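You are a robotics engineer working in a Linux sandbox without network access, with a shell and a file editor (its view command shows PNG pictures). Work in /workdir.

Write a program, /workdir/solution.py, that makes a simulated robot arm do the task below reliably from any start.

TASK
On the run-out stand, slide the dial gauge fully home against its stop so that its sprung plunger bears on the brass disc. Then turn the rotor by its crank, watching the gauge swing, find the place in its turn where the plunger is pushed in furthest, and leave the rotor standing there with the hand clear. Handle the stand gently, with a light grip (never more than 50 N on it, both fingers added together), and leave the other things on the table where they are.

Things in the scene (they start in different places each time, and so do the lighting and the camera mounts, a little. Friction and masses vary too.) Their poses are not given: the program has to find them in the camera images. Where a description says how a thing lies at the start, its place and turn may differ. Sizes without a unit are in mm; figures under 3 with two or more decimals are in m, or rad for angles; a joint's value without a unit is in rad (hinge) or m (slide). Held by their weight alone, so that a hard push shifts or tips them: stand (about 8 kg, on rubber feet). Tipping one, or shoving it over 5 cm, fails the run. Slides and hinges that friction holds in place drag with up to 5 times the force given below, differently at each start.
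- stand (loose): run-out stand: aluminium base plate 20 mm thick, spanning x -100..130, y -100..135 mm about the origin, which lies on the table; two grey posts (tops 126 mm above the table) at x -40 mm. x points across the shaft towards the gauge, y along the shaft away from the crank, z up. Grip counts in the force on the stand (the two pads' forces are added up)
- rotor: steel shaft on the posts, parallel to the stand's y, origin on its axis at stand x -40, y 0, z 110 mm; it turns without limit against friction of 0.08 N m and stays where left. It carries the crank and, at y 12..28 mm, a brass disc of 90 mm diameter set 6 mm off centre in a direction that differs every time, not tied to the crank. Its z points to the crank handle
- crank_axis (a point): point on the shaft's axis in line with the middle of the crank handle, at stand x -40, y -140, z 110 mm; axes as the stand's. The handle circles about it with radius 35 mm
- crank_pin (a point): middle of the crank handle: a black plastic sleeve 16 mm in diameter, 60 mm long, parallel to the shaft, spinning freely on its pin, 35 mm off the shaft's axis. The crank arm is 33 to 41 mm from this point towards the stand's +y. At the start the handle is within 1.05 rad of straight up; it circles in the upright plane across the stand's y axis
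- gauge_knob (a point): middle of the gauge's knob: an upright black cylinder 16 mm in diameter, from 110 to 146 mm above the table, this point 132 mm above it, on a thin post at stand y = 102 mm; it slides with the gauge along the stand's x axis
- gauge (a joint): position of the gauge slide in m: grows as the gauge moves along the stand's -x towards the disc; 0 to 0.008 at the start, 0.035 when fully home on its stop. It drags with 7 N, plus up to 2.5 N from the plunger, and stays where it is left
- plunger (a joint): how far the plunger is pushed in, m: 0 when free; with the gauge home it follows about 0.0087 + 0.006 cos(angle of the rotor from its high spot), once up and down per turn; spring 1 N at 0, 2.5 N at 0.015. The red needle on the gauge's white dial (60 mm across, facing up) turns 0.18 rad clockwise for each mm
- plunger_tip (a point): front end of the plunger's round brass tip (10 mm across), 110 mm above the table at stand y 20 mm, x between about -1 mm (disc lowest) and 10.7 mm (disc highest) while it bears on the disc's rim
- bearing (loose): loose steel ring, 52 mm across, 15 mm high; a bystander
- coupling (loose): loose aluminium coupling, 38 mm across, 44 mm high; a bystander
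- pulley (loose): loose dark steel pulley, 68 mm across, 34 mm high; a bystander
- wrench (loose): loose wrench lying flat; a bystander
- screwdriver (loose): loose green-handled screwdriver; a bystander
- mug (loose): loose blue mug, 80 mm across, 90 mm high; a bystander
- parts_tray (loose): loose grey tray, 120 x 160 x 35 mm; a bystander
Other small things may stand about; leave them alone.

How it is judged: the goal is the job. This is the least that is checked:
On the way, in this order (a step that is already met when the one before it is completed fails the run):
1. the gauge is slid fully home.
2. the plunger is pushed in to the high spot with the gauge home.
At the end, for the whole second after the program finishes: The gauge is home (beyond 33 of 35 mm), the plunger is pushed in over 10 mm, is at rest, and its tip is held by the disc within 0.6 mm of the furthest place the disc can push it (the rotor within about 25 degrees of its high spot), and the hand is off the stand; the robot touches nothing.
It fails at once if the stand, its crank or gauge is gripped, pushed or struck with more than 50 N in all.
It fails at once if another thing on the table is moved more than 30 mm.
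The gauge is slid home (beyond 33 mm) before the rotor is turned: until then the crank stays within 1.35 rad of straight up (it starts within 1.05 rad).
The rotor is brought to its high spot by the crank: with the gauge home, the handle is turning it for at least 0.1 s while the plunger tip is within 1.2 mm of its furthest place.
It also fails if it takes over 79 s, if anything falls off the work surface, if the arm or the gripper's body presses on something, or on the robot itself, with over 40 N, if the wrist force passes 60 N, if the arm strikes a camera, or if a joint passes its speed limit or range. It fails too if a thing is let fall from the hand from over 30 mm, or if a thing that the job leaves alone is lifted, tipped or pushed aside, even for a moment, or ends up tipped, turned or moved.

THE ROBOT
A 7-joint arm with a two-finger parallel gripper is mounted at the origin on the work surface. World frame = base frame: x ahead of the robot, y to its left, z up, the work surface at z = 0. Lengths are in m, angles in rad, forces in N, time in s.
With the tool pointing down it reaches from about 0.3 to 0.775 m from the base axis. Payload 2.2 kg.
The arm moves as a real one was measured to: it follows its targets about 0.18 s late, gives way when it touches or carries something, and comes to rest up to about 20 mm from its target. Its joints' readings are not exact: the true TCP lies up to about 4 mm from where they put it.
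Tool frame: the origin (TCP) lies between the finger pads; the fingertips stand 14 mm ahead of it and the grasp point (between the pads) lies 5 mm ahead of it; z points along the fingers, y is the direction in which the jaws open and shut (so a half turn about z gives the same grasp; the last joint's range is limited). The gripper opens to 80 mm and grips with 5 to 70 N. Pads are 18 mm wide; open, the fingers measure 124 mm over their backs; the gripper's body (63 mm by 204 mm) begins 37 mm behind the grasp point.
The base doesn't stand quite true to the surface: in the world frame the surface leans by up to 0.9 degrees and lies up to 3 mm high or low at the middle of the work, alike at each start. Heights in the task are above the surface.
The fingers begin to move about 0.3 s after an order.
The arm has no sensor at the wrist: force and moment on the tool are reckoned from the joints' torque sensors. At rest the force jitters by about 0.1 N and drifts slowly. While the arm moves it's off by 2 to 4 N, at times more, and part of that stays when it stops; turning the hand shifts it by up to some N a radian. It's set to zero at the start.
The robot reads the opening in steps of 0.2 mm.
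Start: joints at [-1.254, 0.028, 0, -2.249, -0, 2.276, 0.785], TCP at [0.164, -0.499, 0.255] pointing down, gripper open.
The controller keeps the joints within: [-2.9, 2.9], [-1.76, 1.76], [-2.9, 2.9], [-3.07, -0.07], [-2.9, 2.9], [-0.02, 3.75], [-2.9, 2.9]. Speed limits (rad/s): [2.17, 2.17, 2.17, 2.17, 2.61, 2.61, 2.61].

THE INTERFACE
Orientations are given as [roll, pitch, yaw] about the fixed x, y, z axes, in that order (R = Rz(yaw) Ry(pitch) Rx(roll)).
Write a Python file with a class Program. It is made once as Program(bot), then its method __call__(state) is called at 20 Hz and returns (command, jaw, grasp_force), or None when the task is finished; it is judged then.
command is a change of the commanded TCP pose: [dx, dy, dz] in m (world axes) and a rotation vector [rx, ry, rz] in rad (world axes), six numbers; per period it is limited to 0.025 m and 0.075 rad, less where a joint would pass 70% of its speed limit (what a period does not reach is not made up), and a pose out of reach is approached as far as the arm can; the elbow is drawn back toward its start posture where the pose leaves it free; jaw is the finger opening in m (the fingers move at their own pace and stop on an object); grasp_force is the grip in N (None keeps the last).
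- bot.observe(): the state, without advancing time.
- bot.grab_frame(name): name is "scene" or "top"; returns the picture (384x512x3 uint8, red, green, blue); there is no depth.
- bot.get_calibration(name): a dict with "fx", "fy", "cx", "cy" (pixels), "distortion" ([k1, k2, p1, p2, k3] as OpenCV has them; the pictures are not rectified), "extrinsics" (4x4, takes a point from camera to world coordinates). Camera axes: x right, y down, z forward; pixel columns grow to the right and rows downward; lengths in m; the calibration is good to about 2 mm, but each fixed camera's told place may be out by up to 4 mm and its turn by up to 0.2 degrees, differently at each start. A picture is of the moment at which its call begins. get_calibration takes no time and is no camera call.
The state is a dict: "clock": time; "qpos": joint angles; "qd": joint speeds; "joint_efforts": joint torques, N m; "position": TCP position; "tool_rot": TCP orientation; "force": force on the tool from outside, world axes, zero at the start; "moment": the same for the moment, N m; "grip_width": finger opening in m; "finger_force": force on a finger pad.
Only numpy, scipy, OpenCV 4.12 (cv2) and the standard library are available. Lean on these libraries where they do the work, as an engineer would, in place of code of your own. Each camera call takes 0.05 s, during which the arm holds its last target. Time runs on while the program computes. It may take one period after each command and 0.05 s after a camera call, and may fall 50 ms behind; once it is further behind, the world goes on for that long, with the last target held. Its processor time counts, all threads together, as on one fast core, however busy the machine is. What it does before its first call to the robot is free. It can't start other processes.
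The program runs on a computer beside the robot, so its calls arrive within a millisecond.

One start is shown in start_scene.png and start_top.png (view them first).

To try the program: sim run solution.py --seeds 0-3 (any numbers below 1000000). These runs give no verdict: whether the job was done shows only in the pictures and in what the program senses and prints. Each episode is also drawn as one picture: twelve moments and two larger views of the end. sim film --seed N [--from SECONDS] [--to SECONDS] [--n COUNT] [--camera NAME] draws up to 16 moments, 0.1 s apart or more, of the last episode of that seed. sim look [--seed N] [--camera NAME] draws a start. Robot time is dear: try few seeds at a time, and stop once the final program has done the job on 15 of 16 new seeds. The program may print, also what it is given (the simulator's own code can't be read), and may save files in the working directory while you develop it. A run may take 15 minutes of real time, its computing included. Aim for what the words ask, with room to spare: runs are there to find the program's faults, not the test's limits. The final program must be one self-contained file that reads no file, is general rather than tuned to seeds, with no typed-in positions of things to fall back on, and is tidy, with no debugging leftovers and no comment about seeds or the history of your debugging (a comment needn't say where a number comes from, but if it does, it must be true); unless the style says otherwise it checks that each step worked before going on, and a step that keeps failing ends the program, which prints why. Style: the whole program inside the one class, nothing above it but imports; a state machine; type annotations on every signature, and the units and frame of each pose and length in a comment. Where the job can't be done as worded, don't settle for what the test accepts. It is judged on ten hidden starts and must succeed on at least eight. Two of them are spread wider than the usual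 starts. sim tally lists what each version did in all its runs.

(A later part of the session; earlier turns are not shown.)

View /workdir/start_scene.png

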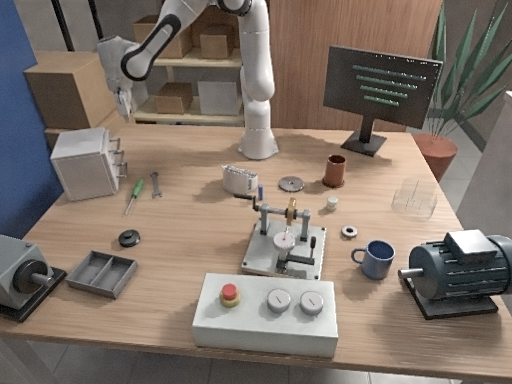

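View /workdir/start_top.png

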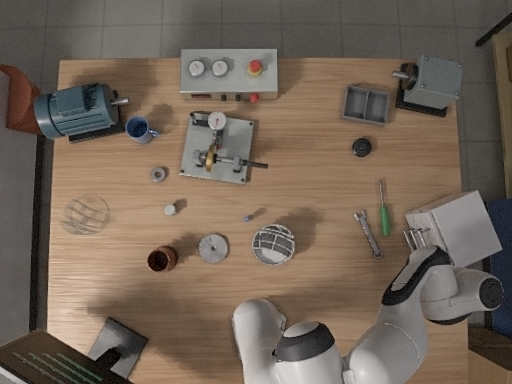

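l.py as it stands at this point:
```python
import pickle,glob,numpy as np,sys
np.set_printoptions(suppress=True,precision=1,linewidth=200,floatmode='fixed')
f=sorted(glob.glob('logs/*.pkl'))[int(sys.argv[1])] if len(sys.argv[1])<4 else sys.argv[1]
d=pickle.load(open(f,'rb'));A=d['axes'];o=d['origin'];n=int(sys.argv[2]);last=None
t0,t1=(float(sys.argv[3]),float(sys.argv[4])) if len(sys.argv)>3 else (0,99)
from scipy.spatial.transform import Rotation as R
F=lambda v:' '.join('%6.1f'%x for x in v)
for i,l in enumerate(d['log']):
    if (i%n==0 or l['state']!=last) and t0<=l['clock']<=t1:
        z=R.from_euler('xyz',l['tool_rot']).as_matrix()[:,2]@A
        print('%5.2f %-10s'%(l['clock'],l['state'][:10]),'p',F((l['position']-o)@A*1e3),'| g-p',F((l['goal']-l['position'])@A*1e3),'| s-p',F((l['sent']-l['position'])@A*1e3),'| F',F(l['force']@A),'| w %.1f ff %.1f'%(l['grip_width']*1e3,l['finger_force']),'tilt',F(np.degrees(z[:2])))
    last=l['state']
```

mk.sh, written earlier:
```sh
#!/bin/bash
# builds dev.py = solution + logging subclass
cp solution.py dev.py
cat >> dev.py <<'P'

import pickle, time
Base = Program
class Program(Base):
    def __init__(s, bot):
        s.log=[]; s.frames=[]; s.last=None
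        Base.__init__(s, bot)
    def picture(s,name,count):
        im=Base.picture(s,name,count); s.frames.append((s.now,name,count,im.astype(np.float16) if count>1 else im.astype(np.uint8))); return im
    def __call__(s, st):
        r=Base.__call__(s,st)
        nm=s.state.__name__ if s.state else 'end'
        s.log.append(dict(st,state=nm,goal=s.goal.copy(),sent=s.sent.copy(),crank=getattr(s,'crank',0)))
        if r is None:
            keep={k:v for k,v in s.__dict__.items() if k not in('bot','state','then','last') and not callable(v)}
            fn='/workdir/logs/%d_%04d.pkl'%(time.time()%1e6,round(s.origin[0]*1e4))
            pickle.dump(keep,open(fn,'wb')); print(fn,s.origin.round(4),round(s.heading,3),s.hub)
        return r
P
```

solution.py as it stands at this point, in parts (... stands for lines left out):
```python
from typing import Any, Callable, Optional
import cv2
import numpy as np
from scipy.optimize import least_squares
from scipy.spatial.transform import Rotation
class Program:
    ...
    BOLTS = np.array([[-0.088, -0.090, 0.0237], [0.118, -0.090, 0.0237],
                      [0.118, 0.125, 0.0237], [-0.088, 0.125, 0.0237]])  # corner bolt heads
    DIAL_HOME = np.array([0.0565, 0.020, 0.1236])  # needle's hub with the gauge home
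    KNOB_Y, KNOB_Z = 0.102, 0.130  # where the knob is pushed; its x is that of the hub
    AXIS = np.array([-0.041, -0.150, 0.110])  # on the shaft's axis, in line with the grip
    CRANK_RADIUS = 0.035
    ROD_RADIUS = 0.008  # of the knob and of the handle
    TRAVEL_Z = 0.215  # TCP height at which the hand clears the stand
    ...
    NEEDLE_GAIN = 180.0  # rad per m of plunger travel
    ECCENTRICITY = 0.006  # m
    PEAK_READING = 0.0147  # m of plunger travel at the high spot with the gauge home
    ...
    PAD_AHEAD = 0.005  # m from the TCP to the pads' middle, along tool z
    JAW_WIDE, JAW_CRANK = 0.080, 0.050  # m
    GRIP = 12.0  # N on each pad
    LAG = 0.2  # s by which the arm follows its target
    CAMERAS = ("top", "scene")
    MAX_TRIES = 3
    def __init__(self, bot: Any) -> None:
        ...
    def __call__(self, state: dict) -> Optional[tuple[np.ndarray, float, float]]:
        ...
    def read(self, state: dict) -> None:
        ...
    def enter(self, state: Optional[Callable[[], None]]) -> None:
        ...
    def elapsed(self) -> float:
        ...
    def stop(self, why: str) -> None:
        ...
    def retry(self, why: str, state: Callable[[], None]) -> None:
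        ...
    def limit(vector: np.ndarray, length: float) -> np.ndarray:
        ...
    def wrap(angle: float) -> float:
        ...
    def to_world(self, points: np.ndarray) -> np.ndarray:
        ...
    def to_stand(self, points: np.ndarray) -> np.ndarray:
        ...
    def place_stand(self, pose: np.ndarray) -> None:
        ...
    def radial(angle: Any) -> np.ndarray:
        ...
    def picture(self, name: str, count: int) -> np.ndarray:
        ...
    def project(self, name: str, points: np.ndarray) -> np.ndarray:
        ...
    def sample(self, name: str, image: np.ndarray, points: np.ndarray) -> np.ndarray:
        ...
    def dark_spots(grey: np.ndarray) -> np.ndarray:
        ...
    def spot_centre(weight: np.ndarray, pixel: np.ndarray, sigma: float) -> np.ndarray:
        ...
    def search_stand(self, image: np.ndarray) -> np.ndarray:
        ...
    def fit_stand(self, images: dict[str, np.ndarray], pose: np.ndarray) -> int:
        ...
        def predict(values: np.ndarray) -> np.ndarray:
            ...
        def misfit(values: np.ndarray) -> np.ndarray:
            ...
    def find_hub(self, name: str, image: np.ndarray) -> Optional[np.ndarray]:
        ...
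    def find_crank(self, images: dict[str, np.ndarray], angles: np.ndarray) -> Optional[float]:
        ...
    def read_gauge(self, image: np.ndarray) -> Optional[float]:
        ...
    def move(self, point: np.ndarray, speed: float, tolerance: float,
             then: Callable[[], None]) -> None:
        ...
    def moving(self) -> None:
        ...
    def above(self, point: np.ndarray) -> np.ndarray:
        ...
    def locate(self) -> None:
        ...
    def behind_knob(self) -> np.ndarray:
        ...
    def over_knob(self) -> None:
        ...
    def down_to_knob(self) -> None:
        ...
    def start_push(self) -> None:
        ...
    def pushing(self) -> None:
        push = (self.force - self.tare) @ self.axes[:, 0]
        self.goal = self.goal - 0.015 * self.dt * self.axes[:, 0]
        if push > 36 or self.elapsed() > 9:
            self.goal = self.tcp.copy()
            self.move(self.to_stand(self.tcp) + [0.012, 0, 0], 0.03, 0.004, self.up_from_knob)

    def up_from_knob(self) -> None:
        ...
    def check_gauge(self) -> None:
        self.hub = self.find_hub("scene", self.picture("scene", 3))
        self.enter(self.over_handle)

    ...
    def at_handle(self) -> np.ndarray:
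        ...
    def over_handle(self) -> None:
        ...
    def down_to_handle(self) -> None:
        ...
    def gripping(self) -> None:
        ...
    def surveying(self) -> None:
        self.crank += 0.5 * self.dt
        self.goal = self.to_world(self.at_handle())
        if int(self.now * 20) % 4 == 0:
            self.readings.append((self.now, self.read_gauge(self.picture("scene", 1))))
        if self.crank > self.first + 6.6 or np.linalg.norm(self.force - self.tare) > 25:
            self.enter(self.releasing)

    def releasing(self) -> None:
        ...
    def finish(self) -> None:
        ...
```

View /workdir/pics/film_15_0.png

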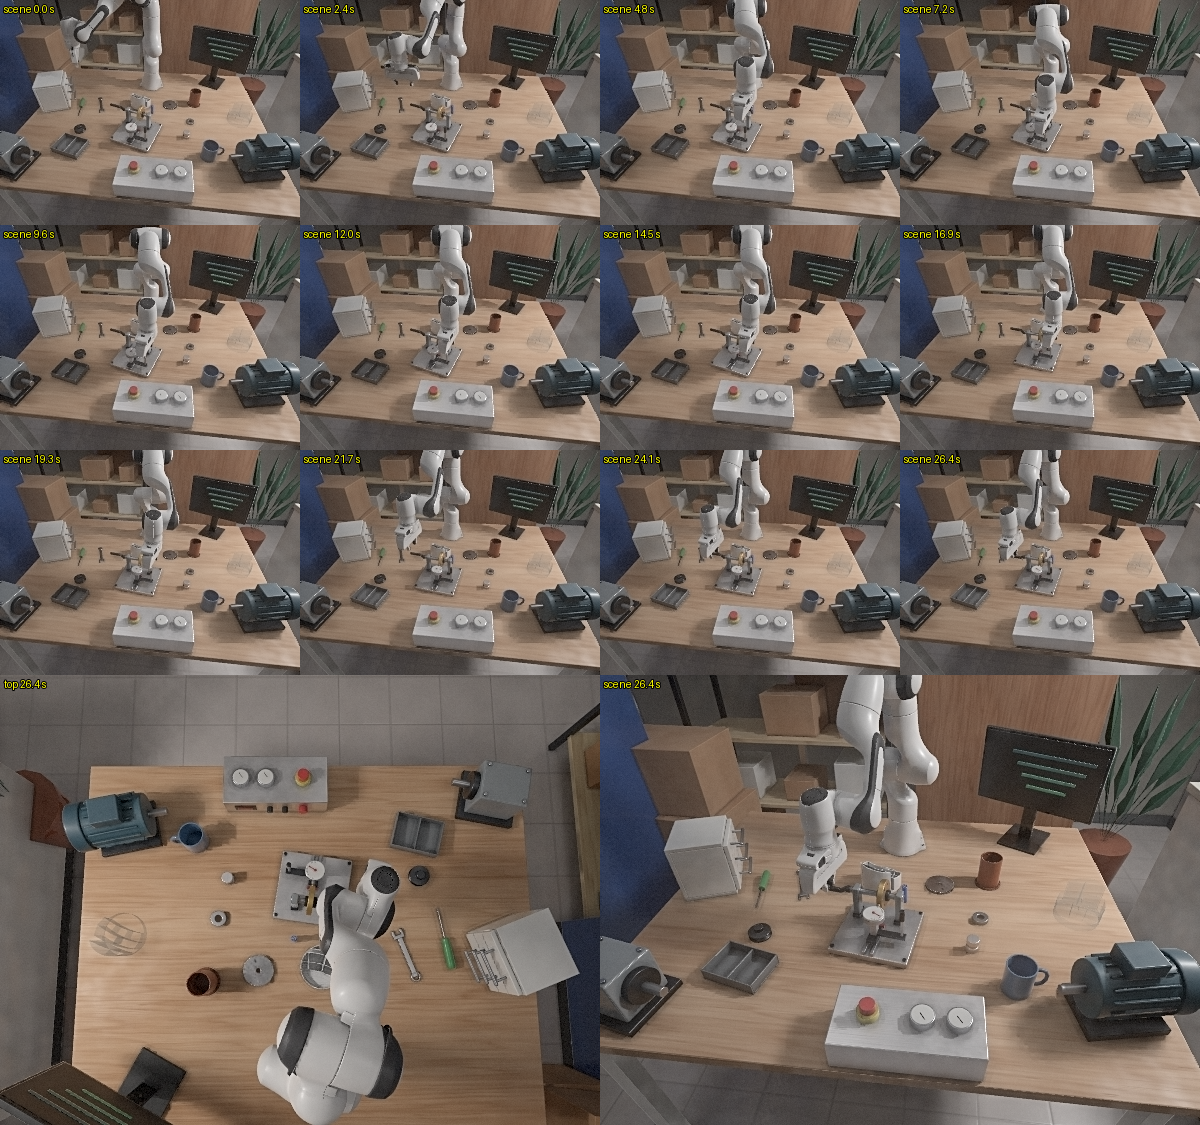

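```bash
cd /workdir; python3 - <<'E'
s=open('mk.sh').read()
s=s.replace("        r=Base.__call__(s,st)\n","        try: r=Base.__call__(s,st)\n        except Exception:\n            import traceback; traceback.print_exc(); r=None\n")
open('mk.sh','w').write(s)
s=open('solution.py').read()
s=s.replace("""        if push > 36 or self.elapsed() > 9:
""","""        if int(self.now * 20) % 4 == 0:
            self.picture("scene", 1)
        if push > 26 or self.elapsed() > 9 or self.to_stand(self.tcp)[0] < self.DIAL_HOME[0] - 0.032 - 0.008:
""")
s=s.replace("""self.hub = self.find_hub("scene", self.picture("scene", 3))
""","""self.fit_stand({name: self.picture(name, 3) for name in self.CAMERAS}, np.r_[self.origin, self.heading]) if 0 else 0
        self.hub = self.find_hub("scene", self.picture("scene", 3))
""")
open('solution.py','w').write(s)
E
./mk.sh; sim run dev.py --seeds 0;python3 l.py -1 3
```

```text
seed 0: ran (40.18 s, 0.23 s of it while the program computed)
  peaks (forces smoothed over 0.04 s; joint_speed as a share of its limit): {'wrist_N': 29.01, 'joint_speed': 0.21}
  printed:
    /workdir/logs/221401_5249.pkl [ 0.5249 -0.041   0.0043] -0.291 [0.05788551 0.02028524 0.1236    ]
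seed 0 drawn, picture: /workdir/pics/film_16_0.png
1 run
 0.00 over_knob  p -215.6 -541.2  248.8 | g-p    0.0    0.0    0.0 | s-p    0.0    0.0    0.0 | F    0.0    0.0    0.0 | w 80.6 ff 0.0 tilt   -0.1    0.2
 0.50 moving     p -215.6 -541.2  248.8 | g-p   -0.0    0.0   -0.0 | s-p   -0.0    0.0   -0.0 | F   -0.0   -0.1    0.1 | w 80.6 ff 0.0 tilt   -0.1    0.2
 0.60 moving     p -215.6 -541.2  248.8 | g-p    0.7    1.5   -0.1 | s-p    0.7    1.5   -0.1 | F   -0.0   -0.1    0.1 | w 80.6 ff 0.0 tilt   -0.1    0.2
 0.75 moving     p -215.7 -541.1  248.7 | g-p    4.1    9.2   -0.4 | s-p    4.1    9.2   -0.4 | F    0.0   -0.1    0.2 | w 80.6 ff 0.0 tilt   -0.1    0.2
 0.90 moving     p -214.2 -538.7  247.5 | g-p    8.7   20.6    0.1 | s-p    8.7   20.6    0.1 | F   -0.6   -0.8    0.8 | w 80.1 ff 0.0 tilt   -0.2    0.3
 1.05 moving     p -207.9 -530.2  244.1 | g-p   10.9   31.3    2.5 | s-p   10.9   31.3    2.5 | F   -0.6   -0.9    0.1 | w 79.9 ff 0.0 tilt   -0.5    0.6
 1.20 moving     p -198.2 -515.4  240.7 | g-p   11.8   40.4    4.6 | s-p   11.8   40.4    4.6 | F   -1.1   -0.5   -0.6 | w 79.9 ff 0.0 tilt   -0.6    0.8
 1.35 moving     p -187.1 -494.2  239.2 | g-p   13.2   47.4    4.6 | s-p   13.2   47.4    4.6 | F   -2.6   -2.6    0.5 | w 79.9 ff 0.0 tilt   -0.8    0.9
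 1.50 moving     p -174.7 -467.8  238.6 | g-p   14.9   52.9    3.6 | s-p   14.9   52.9    3.6 | F   -3.4   -0.6   -0.9 | w 79.9 ff 0.0 tilt   -0.9    0.8
 1.65 moving     p -161.2 -437.3  237.6 | g-p   16.8   57.2    2.7 | s-p   16.8   57.2    2.7 | F   -2.4   -0.5   -1.7 | w 79.9 ff 0.0 tilt   -1.1    0.5
 1.80 moving     p -146.3 -403.2  236.2 | g-p   18.4   60.4    2.2 | s-p   18.4   60.4    2.2 | F   -4.3   -2.7   -1.5 | w 79.9 ff 0.0 tilt   -1.2    0.3
 1.95 moving     p -130.3 -366.0  234.4 | g-p   19.7   62.3    1.9 | s-p   19.7   62.3    1.9 | F   -5.3   -1.6   -1.6 | w 79.9 ff 0.0 tilt   -1.2    0.2
 2.10 moving     p -113.7 -326.7  232.7 | g-p   20.9   63.3    1.5 | s-p   20.9   63.3    1.5 | F   -7.9   -4.2   -2.4 | w 79.9 ff 0.0 tilt   -1.2    0.1
 2.25 moving     p  -96.8 -285.9  231.0 | g-p   22.1   63.6    1.1 | s-p   22.1   63.6    1.1 | F   -8.9   -5.3   -0.8 | w 79.9 ff 0.0 tilt   -1.1   -0.1
 2.40 moving     p  -81.1 -244.3  230.5 | g-p   24.6   63.0   -0.6 | s-p   24.6   63.0   -0.6 | F   -8.5   -6.3   -2.7 | w 79.9 ff 0.0 tilt   -0.9   -0.3
 2.55 moving     p  -68.7 -202.1  230.4 | g-p   30.1   61.3   -2.6 | s-p   30.1   61.3   -2.6 | F   -7.5   -7.8   -0.8 | w 79.9 ff 0.0 tilt   -0.6   -0.7
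 2.70 moving     p  -56.4 -160.4  229.5 | g-p   35.2   58.8   -3.8 | s-p   35.2   58.8   -3.8 | F   -8.8   -9.3   -2.0 | w 79.9 ff 0.0 tilt   -0.2   -0.8
 2.85 moving     p  -41.4 -120.0  228.5 | g-p   36.8   56.0   -4.8 | s-p   36.8   56.0   -4.8 | F   -8.5  -11.3   -0.9 | w 79.9 ff 0.0 tilt    0.0   -0.3
 3.00 moving     p  -24.9  -82.3  226.7 | g-p   35.9   53.6   -4.8 | s-p   35.9   53.6   -4.8 | F   -7.7  -10.3   -1.4 | w 79.9 ff 0.0 tilt    0.2   -0.1
 3.15 moving     p   -8.3  -46.7  224.1 | g-p   33.6   50.2   -3.9 | s-p   33.6   50.2   -3.9 | F   -6.8  -13.2   -2.1 | w 79.9 ff 0.0 tilt    0.5   -0.0
 3.30 moving     p    7.6  -13.2  221.3 | g-p   30.4   45.4   -2.6 | s-p   30.4   45.4   -2.6 | F   -7.8  -13.0   -1.0 | w 79.9 ff 0.0 tilt    0.9    0.1
 3.45 moving     p   21.5   17.2  218.7 | g-p   27.4   39.6   -1.3 | s-p   27.4   39.6   -1.3 | F   -8.3  -14.3   -0.2 | w 79.9 ff 0.0 tilt    1.0    0.3
 3.60 moving     p   33.5   43.9  216.8 | g-p   24.2   32.8   -0.5 | s-p   24.2   32.8   -0.5 | F   -7.1  -14.6   -2.0 | w 79.9 ff 0.0 tilt    0.9    0.4
 3.75 moving     p   43.5   66.8  215.4 | g-p   20.5   24.4    0.2 | s-p   20.5   24.4    0.2 | F   -6.2  -14.4   -3.1 | w 79.9 ff 0.0 tilt    0.8    0.6
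 3.90 moving     p   51.5   85.0  214.1 | g-p   16.4   14.8    1.0 | s-p   16.4   14.8    1.0 | F   -5.1  -15.8   -1.1 | w 79.9 ff 0.0 tilt    0.6    0.8
 4.05 moving     p   57.6   96.9  212.9 | g-p   11.2    5.1    2.1 | s-p   11.2    5.1    2.1 | F   -6.2  -14.2   -0.9 | w 79.9 ff 0.0 tilt    0.5    0.9
 4.20 moving     p   61.5  102.2  211.8 | g-p    7.3   -0.2    3.2 | s-p    7.3   -0.2    3.2 | F   -5.6  -13.9   -0.7 | w 79.9 ff 0.0 tilt    0.5    0.9
 4.35 moving     p   63.5  102.2  211.2 | g-p    5.4   -0.2    3.8 | s-p    7.1   -0.3    4.8 | F   -5.4  -14.2   -1.7 | w 79.9 ff 0.0 tilt    0.6    0.6
 4.50 moving     p   65.0  100.9  211.8 | g-p    3.8    1.1    3.2 | s-p    6.9    1.2    5.4 | F   -5.1  -13.8   -1.5 | w 79.9 ff 0.0 tilt    0.7    0.3
 4.65 moving     p   66.8  100.0  213.0 | g-p    2.1    2.0    2.0 | s-p    6.0    2.6    4.8 | F   -5.6  -14.1   -1.8 | w 79.9 ff 0.0 tilt    0.8    0.0
 4.75 down_to_kn p   67.7   99.8  213.8 | g-p    1.1    2.2    1.2 | s-p    5.3    3.2    4.3 | F   -5.5  -14.1   -1.8 | w 79.9 ff 0.0 tilt    0.9   -0.2
 4.80 moving     p   68.1   99.8  214.2 | g-p    0.8    2.2    0.8 | s-p    4.9    3.2    4.0 | F   -5.7  -14.1   -2.0 | w 79.9 ff 0.0 tilt    1.0   -0.3
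 4.95 moving     p   68.8  100.3  214.7 | g-p    0.1    1.7   -3.5 | s-p    4.2    2.7   -0.4 | F   -5.6  -14.2   -2.3 | w 79.9 ff 0.0 tilt    1.0   -0.4
 5.10 moving     p   68.7  100.5  213.8 | g-p    0.2    1.5  -12.5 | s-p    4.3    2.6   -9.3 | F   -5.5  -14.6   -1.2 | w 79.9 ff 0.0 tilt    1.0   -0.4
 5.25 moving     p   67.8  100.0  208.8 | g-p    1.0    2.0  -21.2 | s-p    5.2    3.0  -18.1 | F   -4.8  -15.5    0.6 | w 79.9 ff 0.0 tilt    0.5   -0.7
 5.40 moving     p   67.5   99.7  198.5 | g-p    1.4    2.3  -26.5 | s-p    5.5    3.3  -23.4 | F   -4.6  -14.6    0.5 | w 79.9 ff 0.0 tilt    0.0   -0.9
 5.55 moving     p   68.8  100.4  183.9 | g-p    0.0    1.6  -27.1 | s-p    4.2    2.7  -23.9 | F   -4.0  -14.8    0.5 | w 79.9 ff 0.0 tilt   -0.1   -0.8
 5.70 moving     p   70.1  100.9  167.5 | g-p   -1.3    1.1  -23.2 | s-p    2.9    2.1  -20.0 | F   -3.9  -15.8   -0.6 | w 79.9 ff 0.0 tilt   -0.2   -0.7
 5.85 moving     p   70.9  101.2  152.4 | g-p   -2.1    0.8  -15.9 | s-p    2.1    1.8  -12.7 | F   -4.1  -13.8   -0.4 | w 79.9 ff 0.0 tilt   -0.2   -0.7
 6.00 moving     p   71.3  101.3  141.2 | g-p   -2.4    0.7   -6.2 | s-p    1.7    1.7   -3.0 | F   -3.4  -14.2   -0.3 | w 79.9 ff 0.0 tilt   -0.3   -0.7
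 6.15 moving     p   71.2  101.3  135.8 | g-p   -2.4    0.7   -0.8 | s-p    1.5    1.8    2.3 | F   -3.8  -13.7   -0.9 | w 79.9 ff 0.0 tilt   -0.3   -0.7
 6.30 moving     p   71.3  101.4  135.2 | g-p   -2.4    0.6   -0.2 | s-p    0.8    1.9    2.8 | F   -3.7  -13.8   -0.7 | w 79.9 ff 0.0 tilt   -0.3   -0.7
 6.45 moving     p   71.2  101.8  135.0 | g-p   -2.3    0.2    0.0 | s-p    0.1    1.6    3.0 | F   -3.6  -13.9   -0.6 | w 79.9 ff 0.0 tilt   -0.3   -0.7
 6.60 moving     p   71.0  102.2  134.8 | g-p   -2.2   -0.2    0.2 | s-p   -0.4    1.1    3.2 | F   -3.6  -14.1   -0.6 | w 79.9 ff 0.0 tilt   -0.3   -0.7
 6.75 moving     p   70.9  102.6  134.6 | g-p   -2.1   -0.6    0.4 | s-p   -0.9    0.7    3.5 | F   -3.7  -13.9   -0.7 | w 79.9 ff 0.0 tilt   -0.3   -0.7
 6.90 moving     p   70.9  102.7  134.5 | g-p   -2.0   -0.7    0.5 | s-p   -1.5    0.3    3.8 | F   -3.9  -13.9   -0.7 | w 79.9 ff 0.0 tilt   -0.3   -0.7
 7.05 moving     p   70.9  102.7  134.3 | g-p   -2.0   -0.7    0.7 | s-p   -2.1    0.1    4.1 | F   -3.9  -14.0   -0.9 | w 79.9 ff 0.0 tilt   -0.4   -0.7
 7.20 moving     p   70.9  102.7  134.2 | g-p   -2.0   -0.7    0.8 | s-p   -2.7   -0.1    4.5 | F   -4.0  -13.7   -0.8 | w 79.9 ff 0.0 tilt   -0.4   -0.7
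 7.35 moving     p   70.8  102.7  134.1 | g-p   -2.0   -0.7    0.9 | s-p   -3.2   -0.3    4.9 | F   -3.9  -13.8   -0.8 | w 79.9 ff 0.0 tilt   -0.4   -0.7
 7.50 moving     p   70.8  102.7  133.9 | g-p   -1.9   -0.7    1.1 | s-p   -3.8   -0.5    5.4 | F   -3.6  -13.8   -0.8 | w 79.9 ff 0.0 tilt   -0.4   -0.7
 7.65 moving     p   70.6  102.7  133.6 | g-p   -1.8   -0.7    1.4 | s-p   -4.2   -0.7    6.0 | F   -3.4  -13.5   -0.9 | w 79.9 ff 0.0 tilt   -0.4   -0.7
 7.80 moving     p   70.4  102.6  133.3 | g-p   -1.6   -0.6    1.7 | s-p   -4.5   -0.8    6.8 | F   -3.3  -13.2   -1.0 | w 79.9 ff 0.0 tilt   -0.4   -0.7
 7.95 moving     p   70.3  102.6  133.1 | g-p   -1.5   -0.6    1.9 | s-p   -4.8   -1.0    7.6 | F   -3.1  -13.2   -1.0 | w 79.9 ff 0.0 tilt   -0.4   -0.7
 8.10 moving     p   70.1  102.5  133.2 | g-p   -1.3   -0.5    1.8 | s-p   -5.0   -1.0    8.1 | F   -2.9  -12.9   -1.0 | w 79.9 ff 0.0 tilt   -0.4   -0.7
 8.20 start_push p   69.9  102.4  133.5 | g-p   -1.1   -0.4    1.5 | s-p   -5.0   -1.0    8.0 | F   -2.9  -13.1   -1.2 | w 79.9 ff 0.0 tilt   -0.4   -0.7
 8.25 pushing    p   69.8  102.3  133.7 | g-p   -1.0   -0.3    1.3 | s-p   -4.9   -1.0    7.8 | F   -3.1  -13.3   -1.1 | w 79.9 ff 0.0 tilt   -0.4   -0.7
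 8.40 pushing    p   69.5  102.2  134.4 | g-p   -2.9   -0.2    0.6 | s-p   -6.8   -0.8    7.2 | F   -3.3  -13.3   -1.2 | w 79.9 ff 0.0 tilt   -0.4   -0.7
 8.60 pushing    p   68.1  102.2  134.6 | g-p   -4.5   -0.2    0.4 | s-p   -8.5   -0.8    7.0 | F   -2.5  -13.4   -1.5 | w 79.9 ff 0.0 tilt   -0.4   -0.7
 8.80 pushing    p   65.4  102.4  134.3 | g-p   -4.8   -0.4    0.7 | s-p   -8.7   -1.0    7.3 | F   -2.3  -13.4   -1.4 | w 79.9 ff 0.0 tilt   -0.4   -0.7
 9.00 pushing    p   62.4  102.4  134.3 | g-p   -4.8   -0.4    0.7 | s-p   -8.7   -1.0    7.3 | F   -2.6  -14.0   -1.0 | w 79.9 ff 0.0 tilt   -0.4   -0.7
 9.20 pushing    p   59.4  102.4  134.4 | g-p   -4.8   -0.4    0.6 | s-p   -8.7   -1.0    7.2 | F   -2.7  -14.5   -0.8 | w 79.9 ff 0.0 tilt   -0.4   -0.7
 9.40 pushing    p   58.1  102.4  134.2 | g-p   -6.5   -0.4    0.8 | s-p  -10.5   -1.0    7.4 | F   -0.9  -14.0   -0.9 | w 80.1 ff 0.9 tilt   -0.2   -0.7
 9.60 pushing    p   57.9  102.4  134.0 | g-p   -9.3   -0.4    1.0 | s-p  -13.3   -1.0    7.6 | F    1.0  -14.0   -2.0 | w 80.1 ff 1.9 tilt    0.1   -0.6
 9.80 pushing    p   57.8  102.4  133.8 | g-p  -12.2   -0.4    1.2 | s-p  -16.1   -1.1    7.8 | F    2.9  -14.3   -2.5 | w 80.1 ff 2.8 tilt    0.4   -0.5
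10.00 pushing    p   57.6  102.5  133.6 | g-p  -15.0   -0.5    1.4 | s-p  -19.0   -1.1    8.0 | F    4.6  -14.6   -2.7 | w 80.1 ff 3.6 tilt    0.7   -0.4
10.20 pushing    p   57.5  102.5  133.4 | g-p  -17.9   -0.5    1.6 | s-p  -21.9   -1.1    8.2 | F    6.3  -14.0   -3.2 | w 80.1 ff 4.5 tilt    1.0   -0.3
10.40 pushing    p   57.3  102.6  133.2 | g-p  -20.7   -0.6    1.8 | s-p  -24.7   -1.2    8.4 | F    7.7  -13.9   -3.3 | w 80.1 ff 5.1 tilt    1.3   -0.3
10.60 pushing    p   55.4  102.6  133.1 | g-p  -21.8   -0.6    1.9 | s-p  -25.7   -1.2    8.4 | F    7.8  -13.7   -3.5 | w 80.1 ff 5.1 tilt    1.3   -0.3
10.80 pushing    p   52.4  102.6  133.1 | g-p  -21.8   -0.6    1.9 | s-p  -25.8   -1.2    8.5 | F    7.9  -13.7   -3.3 | w 80.1 ff 5.1 tilt    1.3   -0.3
11.00 pushing    p   49.4  102.5  133.1 | g-p  -21.8   -0.5    1.9 | s-p  -25.8   -1.2    8.5 | F    7.9  -13.3   -4.0 | w 80.1 ff 5.1 tilt    1.3   -0.3
11.20 pushing    p   46.4  102.5  133.1 | g-p  -21.8   -0.5    1.9 | s-p  -25.8   -1.1    8.5 | F    7.4  -13.8   -4.7 | w 80.1 ff 5.1 tilt    1.3   -0.2
11.40 pushing    p   43.4  102.5  133.1 | g-p  -21.8   -0.5    1.9 | s-p  -25.8   -1.1    8.5 | F    6.7  -14.1   -4.9 | w 80.1 ff 5.1 tilt    1.3   -0.2
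11.60 pushing    p   40.5  102.5  133.1 | g-p  -21.9   -0.5    1.9 | s-p  -25.8   -1.1    8.5 | F    6.8  -13.7   -5.0 | w 80.1 ff 5.1 tilt    1.2   -0.2
11.80 pushing    p   37.5  102.4  133.0 | g-p  -21.9   -0.4    2.0 | s-p  -25.8   -1.1    8.5 | F    7.6  -13.5   -5.1 | w 80.1 ff 5.1 tilt    1.2   -0.2
12.00 pushing    p   34.9  102.4  133.0 | g-p  -22.3   -0.4    2.0 | s-p  -26.3   -1.0    8.6 | F    9.2  -13.3   -5.9 | w 80.1 ff 5.6 tilt    1.3   -0.2
12.20 pushing    p   33.2  102.4  132.9 | g-p  -23.6   -0.4    2.1 | s-p  -27.5   -1.0    8.7 | F    9.5  -13.2   -6.0 | w 80.1 ff 5.7 tilt    1.4   -0.2
12.40 pushing    p   30.7  102.4  132.9 | g-p  -24.1   -0.4    2.1 | s-p  -28.1   -1.0    8.7 | F    8.7  -13.0   -5.8 | w 80.1 ff 5.8 tilt    1.4   -0.2
12.60 pushing    p   28.1  102.4  132.8 | g-p  -24.5   -0.4    2.2 | s-p  -28.5   -1.0    8.8 | F    9.9  -12.4   -5.8 | w 80.1 ff 6.0 tilt    1.4   -0.1
12.80 pushing    p   26.9  102.4  132.7 | g-p  -26.3   -0.4    2.3 | s-p  -30.3   -1.0    8.9 | F   12.0  -11.8   -7.0 | w 80.1 ff 7.1 tilt    1.6   -0.1
13.00 pushing    p   26.8  102.4  132.5 | g-p  -29.2   -0.4    2.5 | s-p  -33.2   -1.0    9.1 | F   13.7  -12.1   -7.1 | w 80.1 ff 7.9 tilt    1.9    0.0
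13.20 pushing    p   26.7  102.5  132.3 | g-p  -32.1   -0.5    2.7 | s-p  -36.0   -1.1    9.3 | F   15.5  -11.9   -7.5 | w 80.1 ff 8.7 tilt    2.1    0.1
13.40 pushing    p   26.6  102.5  132.1 | g-p  -35.0   -0.5    2.9 | s-p  -38.9   -1.1    9.4 | F   16.7  -12.2   -8.2 | w 80.1 ff 9.6 tilt    2.4    0.2
13.60 pushing    p   26.5  102.5  131.9 | g-p  -37.9   -0.5    3.1 | s-p  -41.8   -1.1    9.6 | F   18.3  -12.0   -8.7 | w 80.1 ff 10.5 tilt    2.6    0.2
13.80 pushing    p   26.4  102.6  131.8 | g-p  -40.8   -0.6    3.2 | s-p  -44.7   -1.2    9.8 | F   20.3  -11.9   -9.5 | w 80.4 ff 11.4 tilt    2.9    0.3
14.00 pushing    p   26.3  102.6  131.6 | g-p  -43.7   -0.6    3.4 | s-p  -47.6   -1.2   10.0 | F   21.5  -11.5   -9.9 | w 80.4 ff 12.2 tilt    3.1    0.4
14.20 moving     p   26.1  102.6  131.4 | g-p    0.0    0.0    0.0 | s-p  -25.7   -0.9    8.3 | F   23.1  -11.4  -10.6 | w 80.6 ff 13.1 tilt    3.3    0.5
14.40 moving     p   26.7  102.5  131.5 | g-p    5.4    0.1   -0.1 | s-p    1.5   -0.5    6.5 | F   12.1  -10.7   -8.3 | w 80.4 ff 7.9 tilt    3.5    0.5
14.55 moving     p   27.4  102.6  132.4 | g-p   10.2    0.1   -1.0 | s-p    6.2   -0.6    5.6 | F    0.9  -13.0   -4.3 | w 80.1 ff 2.4 tilt    2.3    0.2
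14.70 moving     p   27.7  102.5  133.1 | g-p   10.4    0.2   -1.7 | s-p    6.4   -0.4    4.9 | F   -2.6  -13.9   -2.9 | w 80.1 ff 0.6 tilt    1.4   -0.1
14.85 moving     p   27.8  101.4  133.9 | g-p   10.2    1.2   -2.4 | s-p    8.3    0.8    3.7 | F   -3.9  -14.5   -1.8 | w 79.9 ff 0.0 tilt    1.0   -0.3
15.00 moving     p   28.1  100.7  134.1 | g-p   10.0    1.9   -2.6 | s-p   11.1    2.0    2.7 | F   -4.1  -14.3   -1.9 | w 79.9 ff 0.0 tilt    1.0   -0.3
15.15 moving     p   29.4  100.7  135.1 | g-p    8.7    1.9   -3.7 | s-p   12.6    2.6    0.7 | F   -5.2  -15.0   -1.6 | w 79.9 ff 0.0 tilt    1.0   -0.3
15.30 moving     p   31.6  101.1  135.4 | g-p    6.4    1.5   -4.0 | s-p   12.5    2.7   -0.8 | F   -4.9  -15.6   -1.0 | w 79.9 ff 0.0 tilt    1.0   -0.3
15.45 moving     p   34.1  101.7  134.3 | g-p    4.0    0.9   -2.9 | s-p   11.5    2.5   -0.7 | F   -5.4  -15.7   -1.0 | w 79.9 ff 0.0 tilt    1.0   -0.3
15.55 up_from_kn p   35.4  102.1  133.2 | g-p    2.6    0.6   -1.7 | s-p   10.7    2.2    0.0 | F   -5.6  -16.4   -0.9 | w 79.9 ff 0.0 tilt    1.0   -0.4
15.60 moving     p   36.0  102.2  132.6 | g-p    2.0    0.4   -1.2 | s-p   10.1    2.1    0.5 | F   -5.1  -16.3   -0.7 | w 79.9 ff 0.0 tilt    1.0   -0.4
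< truncated lines 103-144 >
...0.7
21.75 moving     p  -22.2 -149.7  142.9 | g-p    2.1   -0.3    0.2 | s-p   12.8   -0.7   -0.2 | F   -3.8  -13.1   -0.8 | w 49.9 ff 0.0 tilt   -0.5   -0.7
21.85 gripping   p  -21.3 -149.8  142.9 | g-p    1.2   -0.2    0.2 | s-p   12.2   -0.6   -0.2 | F   -3.7  -13.2   -0.6 | w 49.9 ff 0.0 tilt   -0.4   -0.7
21.90 gripping   p  -21.0 -149.8  142.9 | g-p    0.9   -0.2    0.2 | s-p   11.8   -0.6   -0.2 | F   -3.8  -13.4   -0.6 | w 49.9 ff 0.0 tilt   -0.4   -0.7
22.05 gripping   p  -20.2 -149.9  142.8 | g-p    0.1   -0.1    0.3 | s-p   11.1   -0.6   -0.1 | F   -4.3  -13.3   -0.5 | w 49.9 ff 0.0 tilt   -0.4   -0.7
22.20 gripping   p  -20.0 -149.9  142.7 | g-p   -0.1   -0.1    0.4 | s-p   10.8   -0.6   -0.0 | F   -4.2  -13.4   -0.7 | w 49.9 ff 0.0 tilt   -0.4   -0.7
22.35 gripping   p  -20.0 -149.8  142.7 | g-p   -0.1   -0.2    0.4 | s-p   10.8   -0.6   -0.0 | F   -4.3  -13.3   -0.7 | w 39.3 ff 0.0 tilt   -0.4   -0.7
22.50 gripping   p  -20.0 -149.8  142.7 | g-p   -0.1   -0.2    0.4 | s-p   10.8   -0.6   -0.0 | F   -4.2  -13.3   -0.7 | w 24.3 ff 0.0 tilt   -0.4   -0.6
22.65 gripping   p  -18.8 -149.8  143.1 | g-p   -1.3   -0.2   -0.0 | s-p    9.6   -0.7   -0.4 | F   -5.8  -13.4    0.8 | w 15.7 ff 12.0 tilt   -0.2   -0.6
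22.80 gripping   p  -18.8 -149.8  143.1 | g-p   -1.3   -0.2   -0.0 | s-p    9.6   -0.7   -0.4 | F   -5.8  -13.4    0.9 | w 15.7 ff 12.0 tilt   -0.2   -0.6
22.95 gripping   p  -18.8 -149.8  143.1 | g-p   -1.3   -0.2   -0.0 | s-p    9.6   -0.7   -0.4 | F   -5.8  -13.5    1.1 | w 15.7 ff 12.0 tilt   -0.2   -0.6
23.10 gripping   p  -18.8 -149.8  143.1 | g-p   -1.3   -0.2    0.0 | s-p    9.6   -0.7   -0.4 | F   -5.8  -13.6    1.2 | w 15.7 ff 12.0 tilt   -0.2   -0.6
23.25 gripping   p  -18.8 -149.8  143.1 | g-p   -1.3   -0.2    0.0 | s-p    9.6   -0.7   -0.4 | F   -5.8  -13.6    1.2 | w 15.7 ff 12.0 tilt   -0.2   -0.6
23.40 surveying  p  -18.8 -149.8  143.1 | g-p   -1.3   -0.2    0.0 | s-p    9.6   -0.7   -0.4 | F   -5.8  -13.6    1.3 | w 15.7 ff 12.0 tilt   -0.2   -0.6
23.55 surveying  p  -18.8 -149.8  143.1 | g-p    0.7   -0.2   -1.6 | s-p   11.7   -0.7   -2.0 | F   -5.8  -13.6    1.4 | w 15.7 ff 12.0 tilt   -0.2   -0.6
23.75 surveying  p  -18.8 -149.8  143.1 | g-p    3.2   -0.2   -4.1 | s-p   14.2   -0.7   -4.4 | F   -6.1  -13.8    1.2 | w 15.7 ff 12.0 tilt   -0.2   -0.5
23.95 surveying  p  -18.0 -149.8  142.5 | g-p    4.8   -0.2   -6.2 | s-p   15.7   -0.7   -6.6 | F   -6.3  -13.6    1.3 | w 15.7 ff 12.0 tilt   -0.2   -0.5
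24.15 surveying  p  -15.9 -149.8  140.9 | g-p    4.6   -0.2   -7.4 | s-p   15.5   -0.7   -7.8 | F   -5.4  -13.7    1.5 | w 15.7 ff 12.0 tilt   -0.3   -0.5
24.35 surveying  p  -13.4 -149.8  138.5 | g-p    3.8   -0.2   -8.1 | s-p   14.7   -0.7   -8.5 | F   -4.2  -14.5    2.2 | w 15.7 ff 12.0 tilt   -0.4   -0.5
24.55 surveying  p  -11.0 -149.7  135.8 | g-p    2.8   -0.3   -8.6 | s-p   13.7   -0.7   -9.0 | F   -5.1  -14.0    2.7 | w 15.7 ff 12.0 tilt   -0.3   -0.5
24.75 surveying  p   -8.8 -149.7  132.7 | g-p    1.7   -0.3   -8.9 | s-p   12.6   -0.8   -9.3 | F   -6.0  -14.0    3.0 | w 15.7 ff 12.0 tilt   -0.3   -0.6
24.95 surveying  p   -7.1 -149.6  129.5 | g-p    0.6   -0.4   -9.1 | s-p   11.6   -0.9   -9.5 | F   -5.6  -14.0    3.0 | w 15.7 ff 12.0 tilt   -0.2   -0.6
25.15 surveying  p   -5.7 -149.5  126.2 | g-p   -0.4   -0.5   -9.3 | s-p   10.5   -0.9   -9.7 | F   -4.7  -13.9    2.4 | w 15.7 ff 12.0 tilt   -0.2   -0.6
25.35 surveying  p   -4.6 -149.5  122.8 | g-p   -1.4   -0.5   -9.4 | s-p    9.5   -1.0   -9.7 | F   -4.7  -13.8    2.2 | w 15.7 ff 12.0 tilt   -0.1   -0.6
25.55 surveying  p   -3.9 -149.4  119.3 | g-p   -2.5   -0.6   -9.3 | s-p    8.5   -1.1   -9.7 | F   -4.1  -14.3    3.1 | w 15.7 ff 12.0 tilt   -0.1   -0.6
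25.75 surveying  p   -3.6 -149.3  115.8 | g-p   -3.5   -0.7   -9.3 | s-p    7.5   -1.1   -9.6 | F   -3.5  -14.2    3.9 | w 15.7 ff 12.0 tilt   -0.0   -0.6
25.95 surveying  p   -3.6 -149.2  112.2 | g-p   -4.5   -0.8   -9.0 | s-p    6.4   -1.2   -9.4 | F   -3.0  -14.5    4.0 | w 15.7 ff 12.0 tilt   -0.0   -0.6
26.15 surveying  p   -3.9 -149.2  108.6 | g-p   -5.5   -0.8   -8.7 | s-p    5.4   -1.3   -9.1 | F   -3.0  -14.5    4.1 | w 15.7 ff 12.0 tilt   -0.1   -0.6
26.35 surveying  p   -4.6 -149.1  105.1 | g-p   -6.5   -0.9   -8.2 | s-p    4.5   -1.3   -8.6 | F   -3.8  -14.8    3.2 | w 15.7 ff 12.0 tilt   -0.2   -0.6
26.55 surveying  p   -5.5 -149.1  101.8 | g-p   -7.5   -0.9   -7.8 | s-p    3.4   -1.3   -8.2 | F   -5.4  -15.2    3.6 | w 15.7 ff 12.0 tilt   -0.4   -0.6
26.75 surveying  p   -6.6 -149.1   99.1 | g-p   -8.6   -0.9   -7.8 | s-p    2.3   -1.4   -8.1 | F   -5.5  -15.6    3.5 | w 15.7 ff 12.0 tilt   -0.6   -0.5
26.95 surveying  p   -8.0 -149.0   96.6 | g-p   -9.8   -1.0   -7.7 | s-p    1.2   -1.4   -8.1 | F   -5.2  -15.7    3.2 | w 15.7 ff 12.0 tilt   -0.6   -0.5
27.15 surveying  p   -9.5 -149.0   94.2 | g-p  -11.0   -1.0   -7.5 | s-p   -0.0   -1.5   -7.9 | F   -3.9  -15.3    2.8 | w 15.7 ff 12.0 tilt   -0.5   -0.5
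27.35 surveying  p  -11.2 -148.9   92.0 | g-p  -12.2   -1.1   -7.2 | s-p   -1.3   -1.6   -7.6 | F   -3.1  -14.7    2.0 | w 15.7 ff 12.0 tilt   -0.4   -0.5
27.55 surveying  p  -13.1 -148.8   89.9 | g-p  -13.4   -1.2   -6.7 | s-p   -2.5   -1.7   -7.1 | F   -2.6  -14.3    2.4 | w 15.7 ff 12.0 tilt   -0.3   -0.5
27.75 surveying  p  -15.2 -148.7   87.9 | g-p  -14.6   -1.3   -6.0 | s-p   -3.6   -1.7   -6.4 | F   -2.2  -14.5    1.6 | w 15.7 ff 12.0 tilt   -0.2   -0.5
27.95 surveying  p  -17.6 -148.7   86.0 | g-p  -15.6   -1.3   -5.1 | s-p   -4.6   -1.8   -5.4 | F   -2.5  -14.6    1.4 | w 15.7 ff 12.0 tilt   -0.1   -0.5
28.15 surveying  p  -20.4 -148.6   83.9 | g-p  -16.2   -1.4   -3.6 | s-p   -5.3   -1.8   -4.0 | F   -4.0  -13.9    3.8 | w 15.7 ff 12.0 tilt   -0.2   -0.5
28.35 surveying  p  -22.9 -148.6   82.4 | g-p  -17.2   -1.4   -2.4 | s-p   -6.2   -1.9   -2.8 | F   -4.3  -13.9    6.0 | w 15.7 ff 12.0 tilt   -0.3   -0.5
28.55 surveying  p  -25.0 -148.6   81.5 | g-p  -18.6   -1.4   -1.4 | s-p   -7.6   -1.9   -1.8 | F   -3.1  -14.1    5.1 | w 15.7 ff 12.0 tilt   -0.2   -0.5
28.75 surveying  p  -27.4 -148.5   80.6 | g-p  -19.6   -1.5   -0.1 | s-p   -8.7   -1.9   -0.5 | F   -2.0  -12.9    4.2 | w 15.7 ff 12.0 tilt   -0.2   -0.5
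28.95 surveying  p  -30.1 -148.5   79.9 | g-p  -20.4   -1.5    1.4 | s-p   -9.4   -2.0    1.0 | F   -1.6  -13.2    3.3 | w 15.7 ff 12.0 tilt   -0.1   -0.5
29.15 surveying  p  -32.9 -148.4   79.4 | g-p  -20.8   -1.6    3.1 | s-p   -9.9   -2.0    2.7 | F   -0.9  -13.9    2.1 | w 15.7 ff 12.0 tilt   -0.1   -0.5
29.35 surveying  p  -36.0 -148.4   79.0 | g-p  -21.0   -1.6    4.8 | s-p  -10.0   -2.1    4.4 | F   -0.6  -13.8    1.0 | w 15.7 ff 12.0 tilt   -0.2   -0.4
29.55 surveying  p  -39.2 -148.4   79.0 | g-p  -20.7   -1.6    6.6 | s-p   -9.8   -2.1    6.2 | F   -0.8  -13.7   -0.7 | w 15.7 ff 12.0 tilt   -0.2   -0.4
29.75 surveying  p  -42.6 -148.4   79.3 | g-p  -20.2   -1.6    8.4 | s-p   -9.3   -2.1    8.0 | F   -0.1  -13.5   -2.2 | w 15.7 ff 12.0 tilt   -0.4   -0.4
29.95 surveying  p  -46.0 -148.4   79.9 | g-p  -19.4   -1.6   10.1 | s-p   -8.5   -2.1    9.7 | F   -0.9  -13.1   -2.7 | w 15.7 ff 12.0 tilt   -0.5   -0.4
30.15 surveying  p  -49.4 -148.4   80.8 | g-p  -18.5   -1.6   11.7 | s-p   -7.5   -2.1   11.3 | F   -0.5  -13.2   -3.1 | w 15.7 ff 12.0 tilt   -0.6   -0.4
30.35 surveying  p  -52.5 -148.4   82.1 | g-p  -17.4   -1.6   13.2 | s-p   -6.5   -2.1   12.8 | F   -0.3  -13.1   -4.1 | w 15.7 ff 12.0 tilt   -0.6   -0.4
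30.55 surveying  p  -55.4 -148.4   83.6 | g-p  -16.3   -1.6   14.7 | s-p   -5.4   -2.0   14.3 | F   -0.4  -13.4   -4.6 | w 15.7 ff 12.0 tilt   -0.6   -0.4
30.75 surveying  p  -58.1 -148.4   85.3 | g-p  -15.2   -1.6   16.1 | s-p   -4.2   -2.0   15.8 | F   -1.4  -13.1   -4.5 | w 15.7 ff 12.0 tilt   -0.6   -0.3
30.95 surveying  p  -60.5 -148.4   87.2 | g-p  -13.9   -1.6   17.6 | s-p   -3.0   -2.0   17.2 | F   -1.9  -13.6   -4.4 | w 15.7 ff 12.0 tilt   -0.5   -0.3
31.15 surveying  p  -62.7 -148.5   89.2 | g-p  -12.6   -1.5   19.0 | s-p   -1.7   -2.0   18.6 | F   -1.9  -13.8   -4.8 | w 15.7 ff 12.0 tilt   -0.4   -0.3
31.35 surveying  p  -64.8 -148.5   91.5 | g-p  -11.1   -1.5   20.1 | s-p   -0.1   -2.0   19.8 | F   -2.2  -13.9   -5.8 | w 15.7 ff 12.0 tilt   -0.5   -0.3
31.55 surveying  p  -66.8 -148.6   94.1 | g-p   -9.2   -1.4   21.0 | s-p    1.7   -1.9   20.6 | F   -3.6  -14.0   -6.2 | w 15.7 ff 12.0 tilt   -0.7   -0.3
31.75 surveying  p  -68.5 -148.6   97.0 | g-p   -7.3   -1.4   21.6 | s-p    3.6   -1.8   21.2 | F   -4.5  -14.1   -6.1 | w 15.7 ff 12.0 tilt   -0.9   -0.3
31.95 surveying  p  -69.9 -148.7   99.9 | g-p   -5.4   -1.3   22.2 | s-p    5.5   -1.7   21.8 | F   -4.7  -14.1   -6.2 | w 15.7 ff 12.0 tilt   -1.1   -0.2
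32.15 surveying  p  -71.0 -148.8  102.8 | g-p   -3.4   -1.2   22.6 | s-p    7.5   -1.6   22.2 | F   -5.7  -14.3   -6.2 | w 15.7 ff 12.0 tilt   -1.3   -0.2
32.35 surveying  p  -71.8 -148.9  105.8 | g-p   -1.4   -1.1   23.0 | s-p    9.5   -1.5   22.6 | F   -7.4  -13.9   -6.0 | w 15.7 ff 12.0 tilt   -1.5   -0.2
32.55 surveying  p  -72.3 -149.0  108.7 | g-p    0.7   -1.0   23.1 | s-p   11.6   -1.5   22.7 | F   -8.1  -14.3   -6.4 | w 15.7 ff 12.0 tilt   -1.6   -0.2
32.75 surveying  p  -72.7 -149.1  111.8 | g-p    2.8   -0.9   23.1 | s-p   13.8   -1.4   22.7 | F   -8.9  -14.8   -5.0 | w 15.7 ff 12.0 tilt   -1.7   -0.2
32.95 surveying  p  -72.7 -149.2  114.9 | g-p    5.0   -0.8   22.7 | s-p   16.0   -1.3   22.3 | F  -10.6  -15.5   -4.5 | w 15.7 ff 12.0 tilt   -1.8   -0.1
33.15 surveying  p  -72.6 -149.2  118.0 | g-p    7.2   -0.8   22.1 | s-p   18.2   -1.2   21.7 | F  -10.7  -14.9   -3.7 | w 15.7 ff 12.0 tilt   -1.7   -0.1
33.35 surveying  p  -72.1 -149.3  121.1 | g-p    9.5   -0.7   21.4 | s-p   20.4   -1.2   21.0 | F  -10.0  -14.7   -3.5 | w 15.7 ff 12.0 tilt   -1.6   -0.1
33.55 surveying  p  -71.4 -149.3  123.9 | g-p   11.6   -0.7   20.6 | s-p   22.5   -1.1   20.2 | F  -11.6  -14.6   -3.3 | w 15.7 ff 12.0 tilt   -1.6   -0.1
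33.75 surveying  p  -70.5 -149.4  126.4 | g-p   13.7   -0.6   19.8 | s-p   24.6   -1.0   19.4 | F  -12.8  -14.4   -2.8 | w 15.7 ff 12.0 tilt   -1.8   -0.1
33.95 surveying  p  -69.3 -149.5  128.9 | g-p   15.8   -0.5   18.7 | s-p   26.7   -0.9   18.3 | F  -14.4  -15.1   -0.8 | w 15.7 ff 12.0 tilt   -1.9   -0.1
34.15 surveying  p  -67.9 -149.6  131.6 | g-p   17.6   -0.4   17.1 | s-p   28.5   -0.8   16.7 | F  -15.5  -14.8    0.6 | w 15.7 ff 12.0 tilt   -2.0   -0.1
34.35 surveying  p  -65.7 -149.7  134.8 | g-p   18.8   -0.3   14.7 | s-p   29.8   -0.7   14.3 | F  -15.7  -15.0    2.2 | w 15.7 ff 12.0 tilt   -2.1   -0.1
34.55 surveying  p  -62.0 -149.8  139.0 | g-p   18.7   -0.2   10.9 | s-p   29.6   -0.6   10.5 | F  -16.5  -15.4    5.7 | w 15.7 ff 12.0 tilt   -1.8   -0.1
34.75 surveying  p  -55.1 -149.8  144.6 | g-p   15.2   -0.2    5.4 | s-p   26.1   -0.6    5.0 | F  -11.2  -14.3    3.3 | w 15.7 ff 12.0 tilt   -1.1   -0.2
34.95 surveying  p  -48.2 -149.8  147.6 | g-p   11.8   -0.2    2.0 | s-p   22.7   -0.6    1.7 | F   -8.5  -14.8    0.4 | w 15.7 ff 12.0 tilt   -0.5   -0.2
35.15 surveying  p  -43.3 -149.8  148.7 | g-p   10.3   -0.2    0.3 | s-p   21.3   -0.6   -0.0 | F   -8.4  -14.2    0.2 | w 15.7 ff 12.0 tilt   -0.2   -0.2
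35.35 surveying  p  -38.8 -149.8  149.1 | g-p    9.2   -0.2   -1.0 | s-p   20.2   -0.6   -1.4 | F   -8.5  -14.5    1.1 | w 15.7 ff 12.0 tilt   -0.0   -0.3
35.55 surveying  p  -34.6 -149.8  148.9 | g-p    8.2   -0.2   -2.1 | s-p   19.1   -0.6   -2.5 | F   -8.3  -15.3    1.3 | w 15.7 ff 12.0 tilt    0.1   -0.3
35.75 surveying  p  -30.5 -149.8  148.2 | g-p    7.3   -0.2   -3.0 | s-p   18.2   -0.6   -3.4 | F   -8.1  -15.3    1.6 | w 15.7 ff 12.0 tilt    0.2   -0.3
35.95 surveying  p  -26.8 -149.8  147.1 | g-p    6.5   -0.2   -3.9 | s-p   17.4   -0.6   -4.2 | F   -8.4  -15.4    2.6 | w 15.7 ff 12.0 tilt    0.3   -0.3
36.15 surveying  p  -23.3 -149.8  145.7 | g-p    5.7   -0.2   -4.6 | s-p   16.7   -0.7   -5.0 | F   -7.5  -15.0    3.6 | w 15.7 ff 12.0 tilt    0.3   -0.3
36.35 surveying  p  -20.2 -149.8  143.9 | g-p    5.0   -0.2   -5.4 | s-p   16.0   -0.7   -5.8 | F   -7.4  -14.6    3.0 | w 15.7 ff 12.0 tilt    0.2   -0.3
36.55 surveying  p  -17.3 -149.8  142.0 | g-p    4.4   -0.2   -6.1 | s-p   15.3   -0.7   -6.5 | F   -7.0  -14.3    3.3 | w 15.7 ff 12.0 tilt    0.1   -0.3
36.60 releasing  p  -16.7 -149.8  141.5 | g-p    4.3   -0.2   -6.3 | s-p   15.2   -0.7   -6.7 | F   -7.4  -14.2    3.4 | w 15.7 ff 12.0 tilt    0.1   -0.3
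36.75 releasing  p  -14.7 -149.8  139.8 | g-p    2.3   -0.2   -4.7 | s-p   13.3   -0.7   -5.0 | F   -7.6  -14.5    3.0 | w 15.7 ff 12.0 tilt    0.1   -0.3
36.90 releasing  p  -13.3 -149.8  138.4 | g-p    0.9   -0.2   -3.3 | s-p   11.8   -0.7   -3.7 | F   -6.5  -13.9    3.6 | w 15.7 ff 12.0 tilt   -0.0   -0.3
37.05 releasing  p  -12.8 -149.7  137.7 | g-p    0.4   -0.3   -2.5 | s-p   11.3   -0.7   -2.9 | F   -5.4  -14.7    0.9 | w 17.7 ff 0.0 tilt   -0.1   -0.3
37.20 releasing  p  -12.7 -149.8  135.8 | g-p    0.3   -0.2   -0.6 | s-p   11.2   -0.7   -1.0 | F   -4.3  -15.3    1.6 | w 31.3 ff 0.0 tilt   -0.2   -0.3
37.35 releasing  p  -12.4 -149.8  134.6 | g-p   -0.0   -0.2    0.6 | s-p   10.9   -0.7    0.2 | F   -4.3  -15.6    1.6 | w 46.1 ff 0.0 tilt   -0.3   -0.3
37.50 releasing  p  -12.2 -149.8  134.5 | g-p   -0.2   -0.2    0.7 | s-p   10.7   -0.6    0.3 | F   -4.0  -15.7    1.8 | w 49.9 ff 0.0 tilt   -0.3   -0.3
37.65 moving     p  -12.0 -149.8  134.6 | g-p   -0.4   -0.2    0.6 | s-p   10.6   -0.6    0.2 | F   -4.1  -15.8    1.7 | w 49.9 ff 0.0 tilt   -0.3   -0.3
37.80 moving     p  -12.0 -149.8  134.6 | g-p   -0.3   -0.2    8.0 | s-p   10.6   -0.6    7.6 | F   -4.2  -15.8    1.6 | w 49.9 ff 0.0 tilt   -0.3   -0.3
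37.95 moving     p  -10.9 -149.9  135.5 | g-p   -1.4   -0.0   25.1 | s-p    9.5   -0.5   24.7 | F   -4.8  -15.2    0.3 | w 49.9 ff 0.0 tilt   -0.2   -0.3
38.10 moving     p   -6.8 -150.2  140.8 | g-p   -5.4    0.3   41.8 | s-p    5.5   -0.1   41.4 | F   -4.5  -15.5   -1.9 | w 49.9 ff 0.0 tilt    0.2   -0.3
38.25 moving     p   -3.9 -150.4  157.0 | g-p   -8.2    0.6   45.7 | s-p    2.7    0.1   45.3 | F   -1.6  -16.8   -2.4 | w 49.9 ff 0.0 tilt    0.1   -0.3
38.40 moving     p   -2.4 -150.5  180.7 | g-p   -9.6    0.7   33.5 | s-p    1.3    0.2   33.1 | F   -2.5  -15.1   -1.2 | w 49.9 ff 0.0 tilt    0.2   -0.3
38.55 moving     p   -2.8 -150.5  201.0 | g-p   -9.3    0.7   14.0 | s-p    1.7    0.2   13.6 | F   -2.9  -14.1   -1.7 | w 49.9 ff 0.0 tilt    0.4   -0.3
38.70 moving     p   -3.5 -150.4  209.6 | g-p   -8.5    0.6    5.4 | s-p    0.7    0.3    6.2 | F   -3.7  -13.8   -2.4 | w 49.9 ff 0.0 tilt    0.6   -0.3
38.75 finish     p   -3.6 -150.4  210.0 | g-p   -8.5    0.6    5.0 | s-p   -0.1    0.3    6.3 | F   -3.6  -13.8   -2.5 | w 49.9 ff 0.0 tilt    0.6   -0.3
38.80 end        p   -3.7 -150.4  210.0 | g-p   -8.4    0.6    5.0 | s-p    0.0    0.3    6.4 | F   -3.5  -14.0   -3.0 | w 49.9 ff 0.0 tilt    0.6   -0.3
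```

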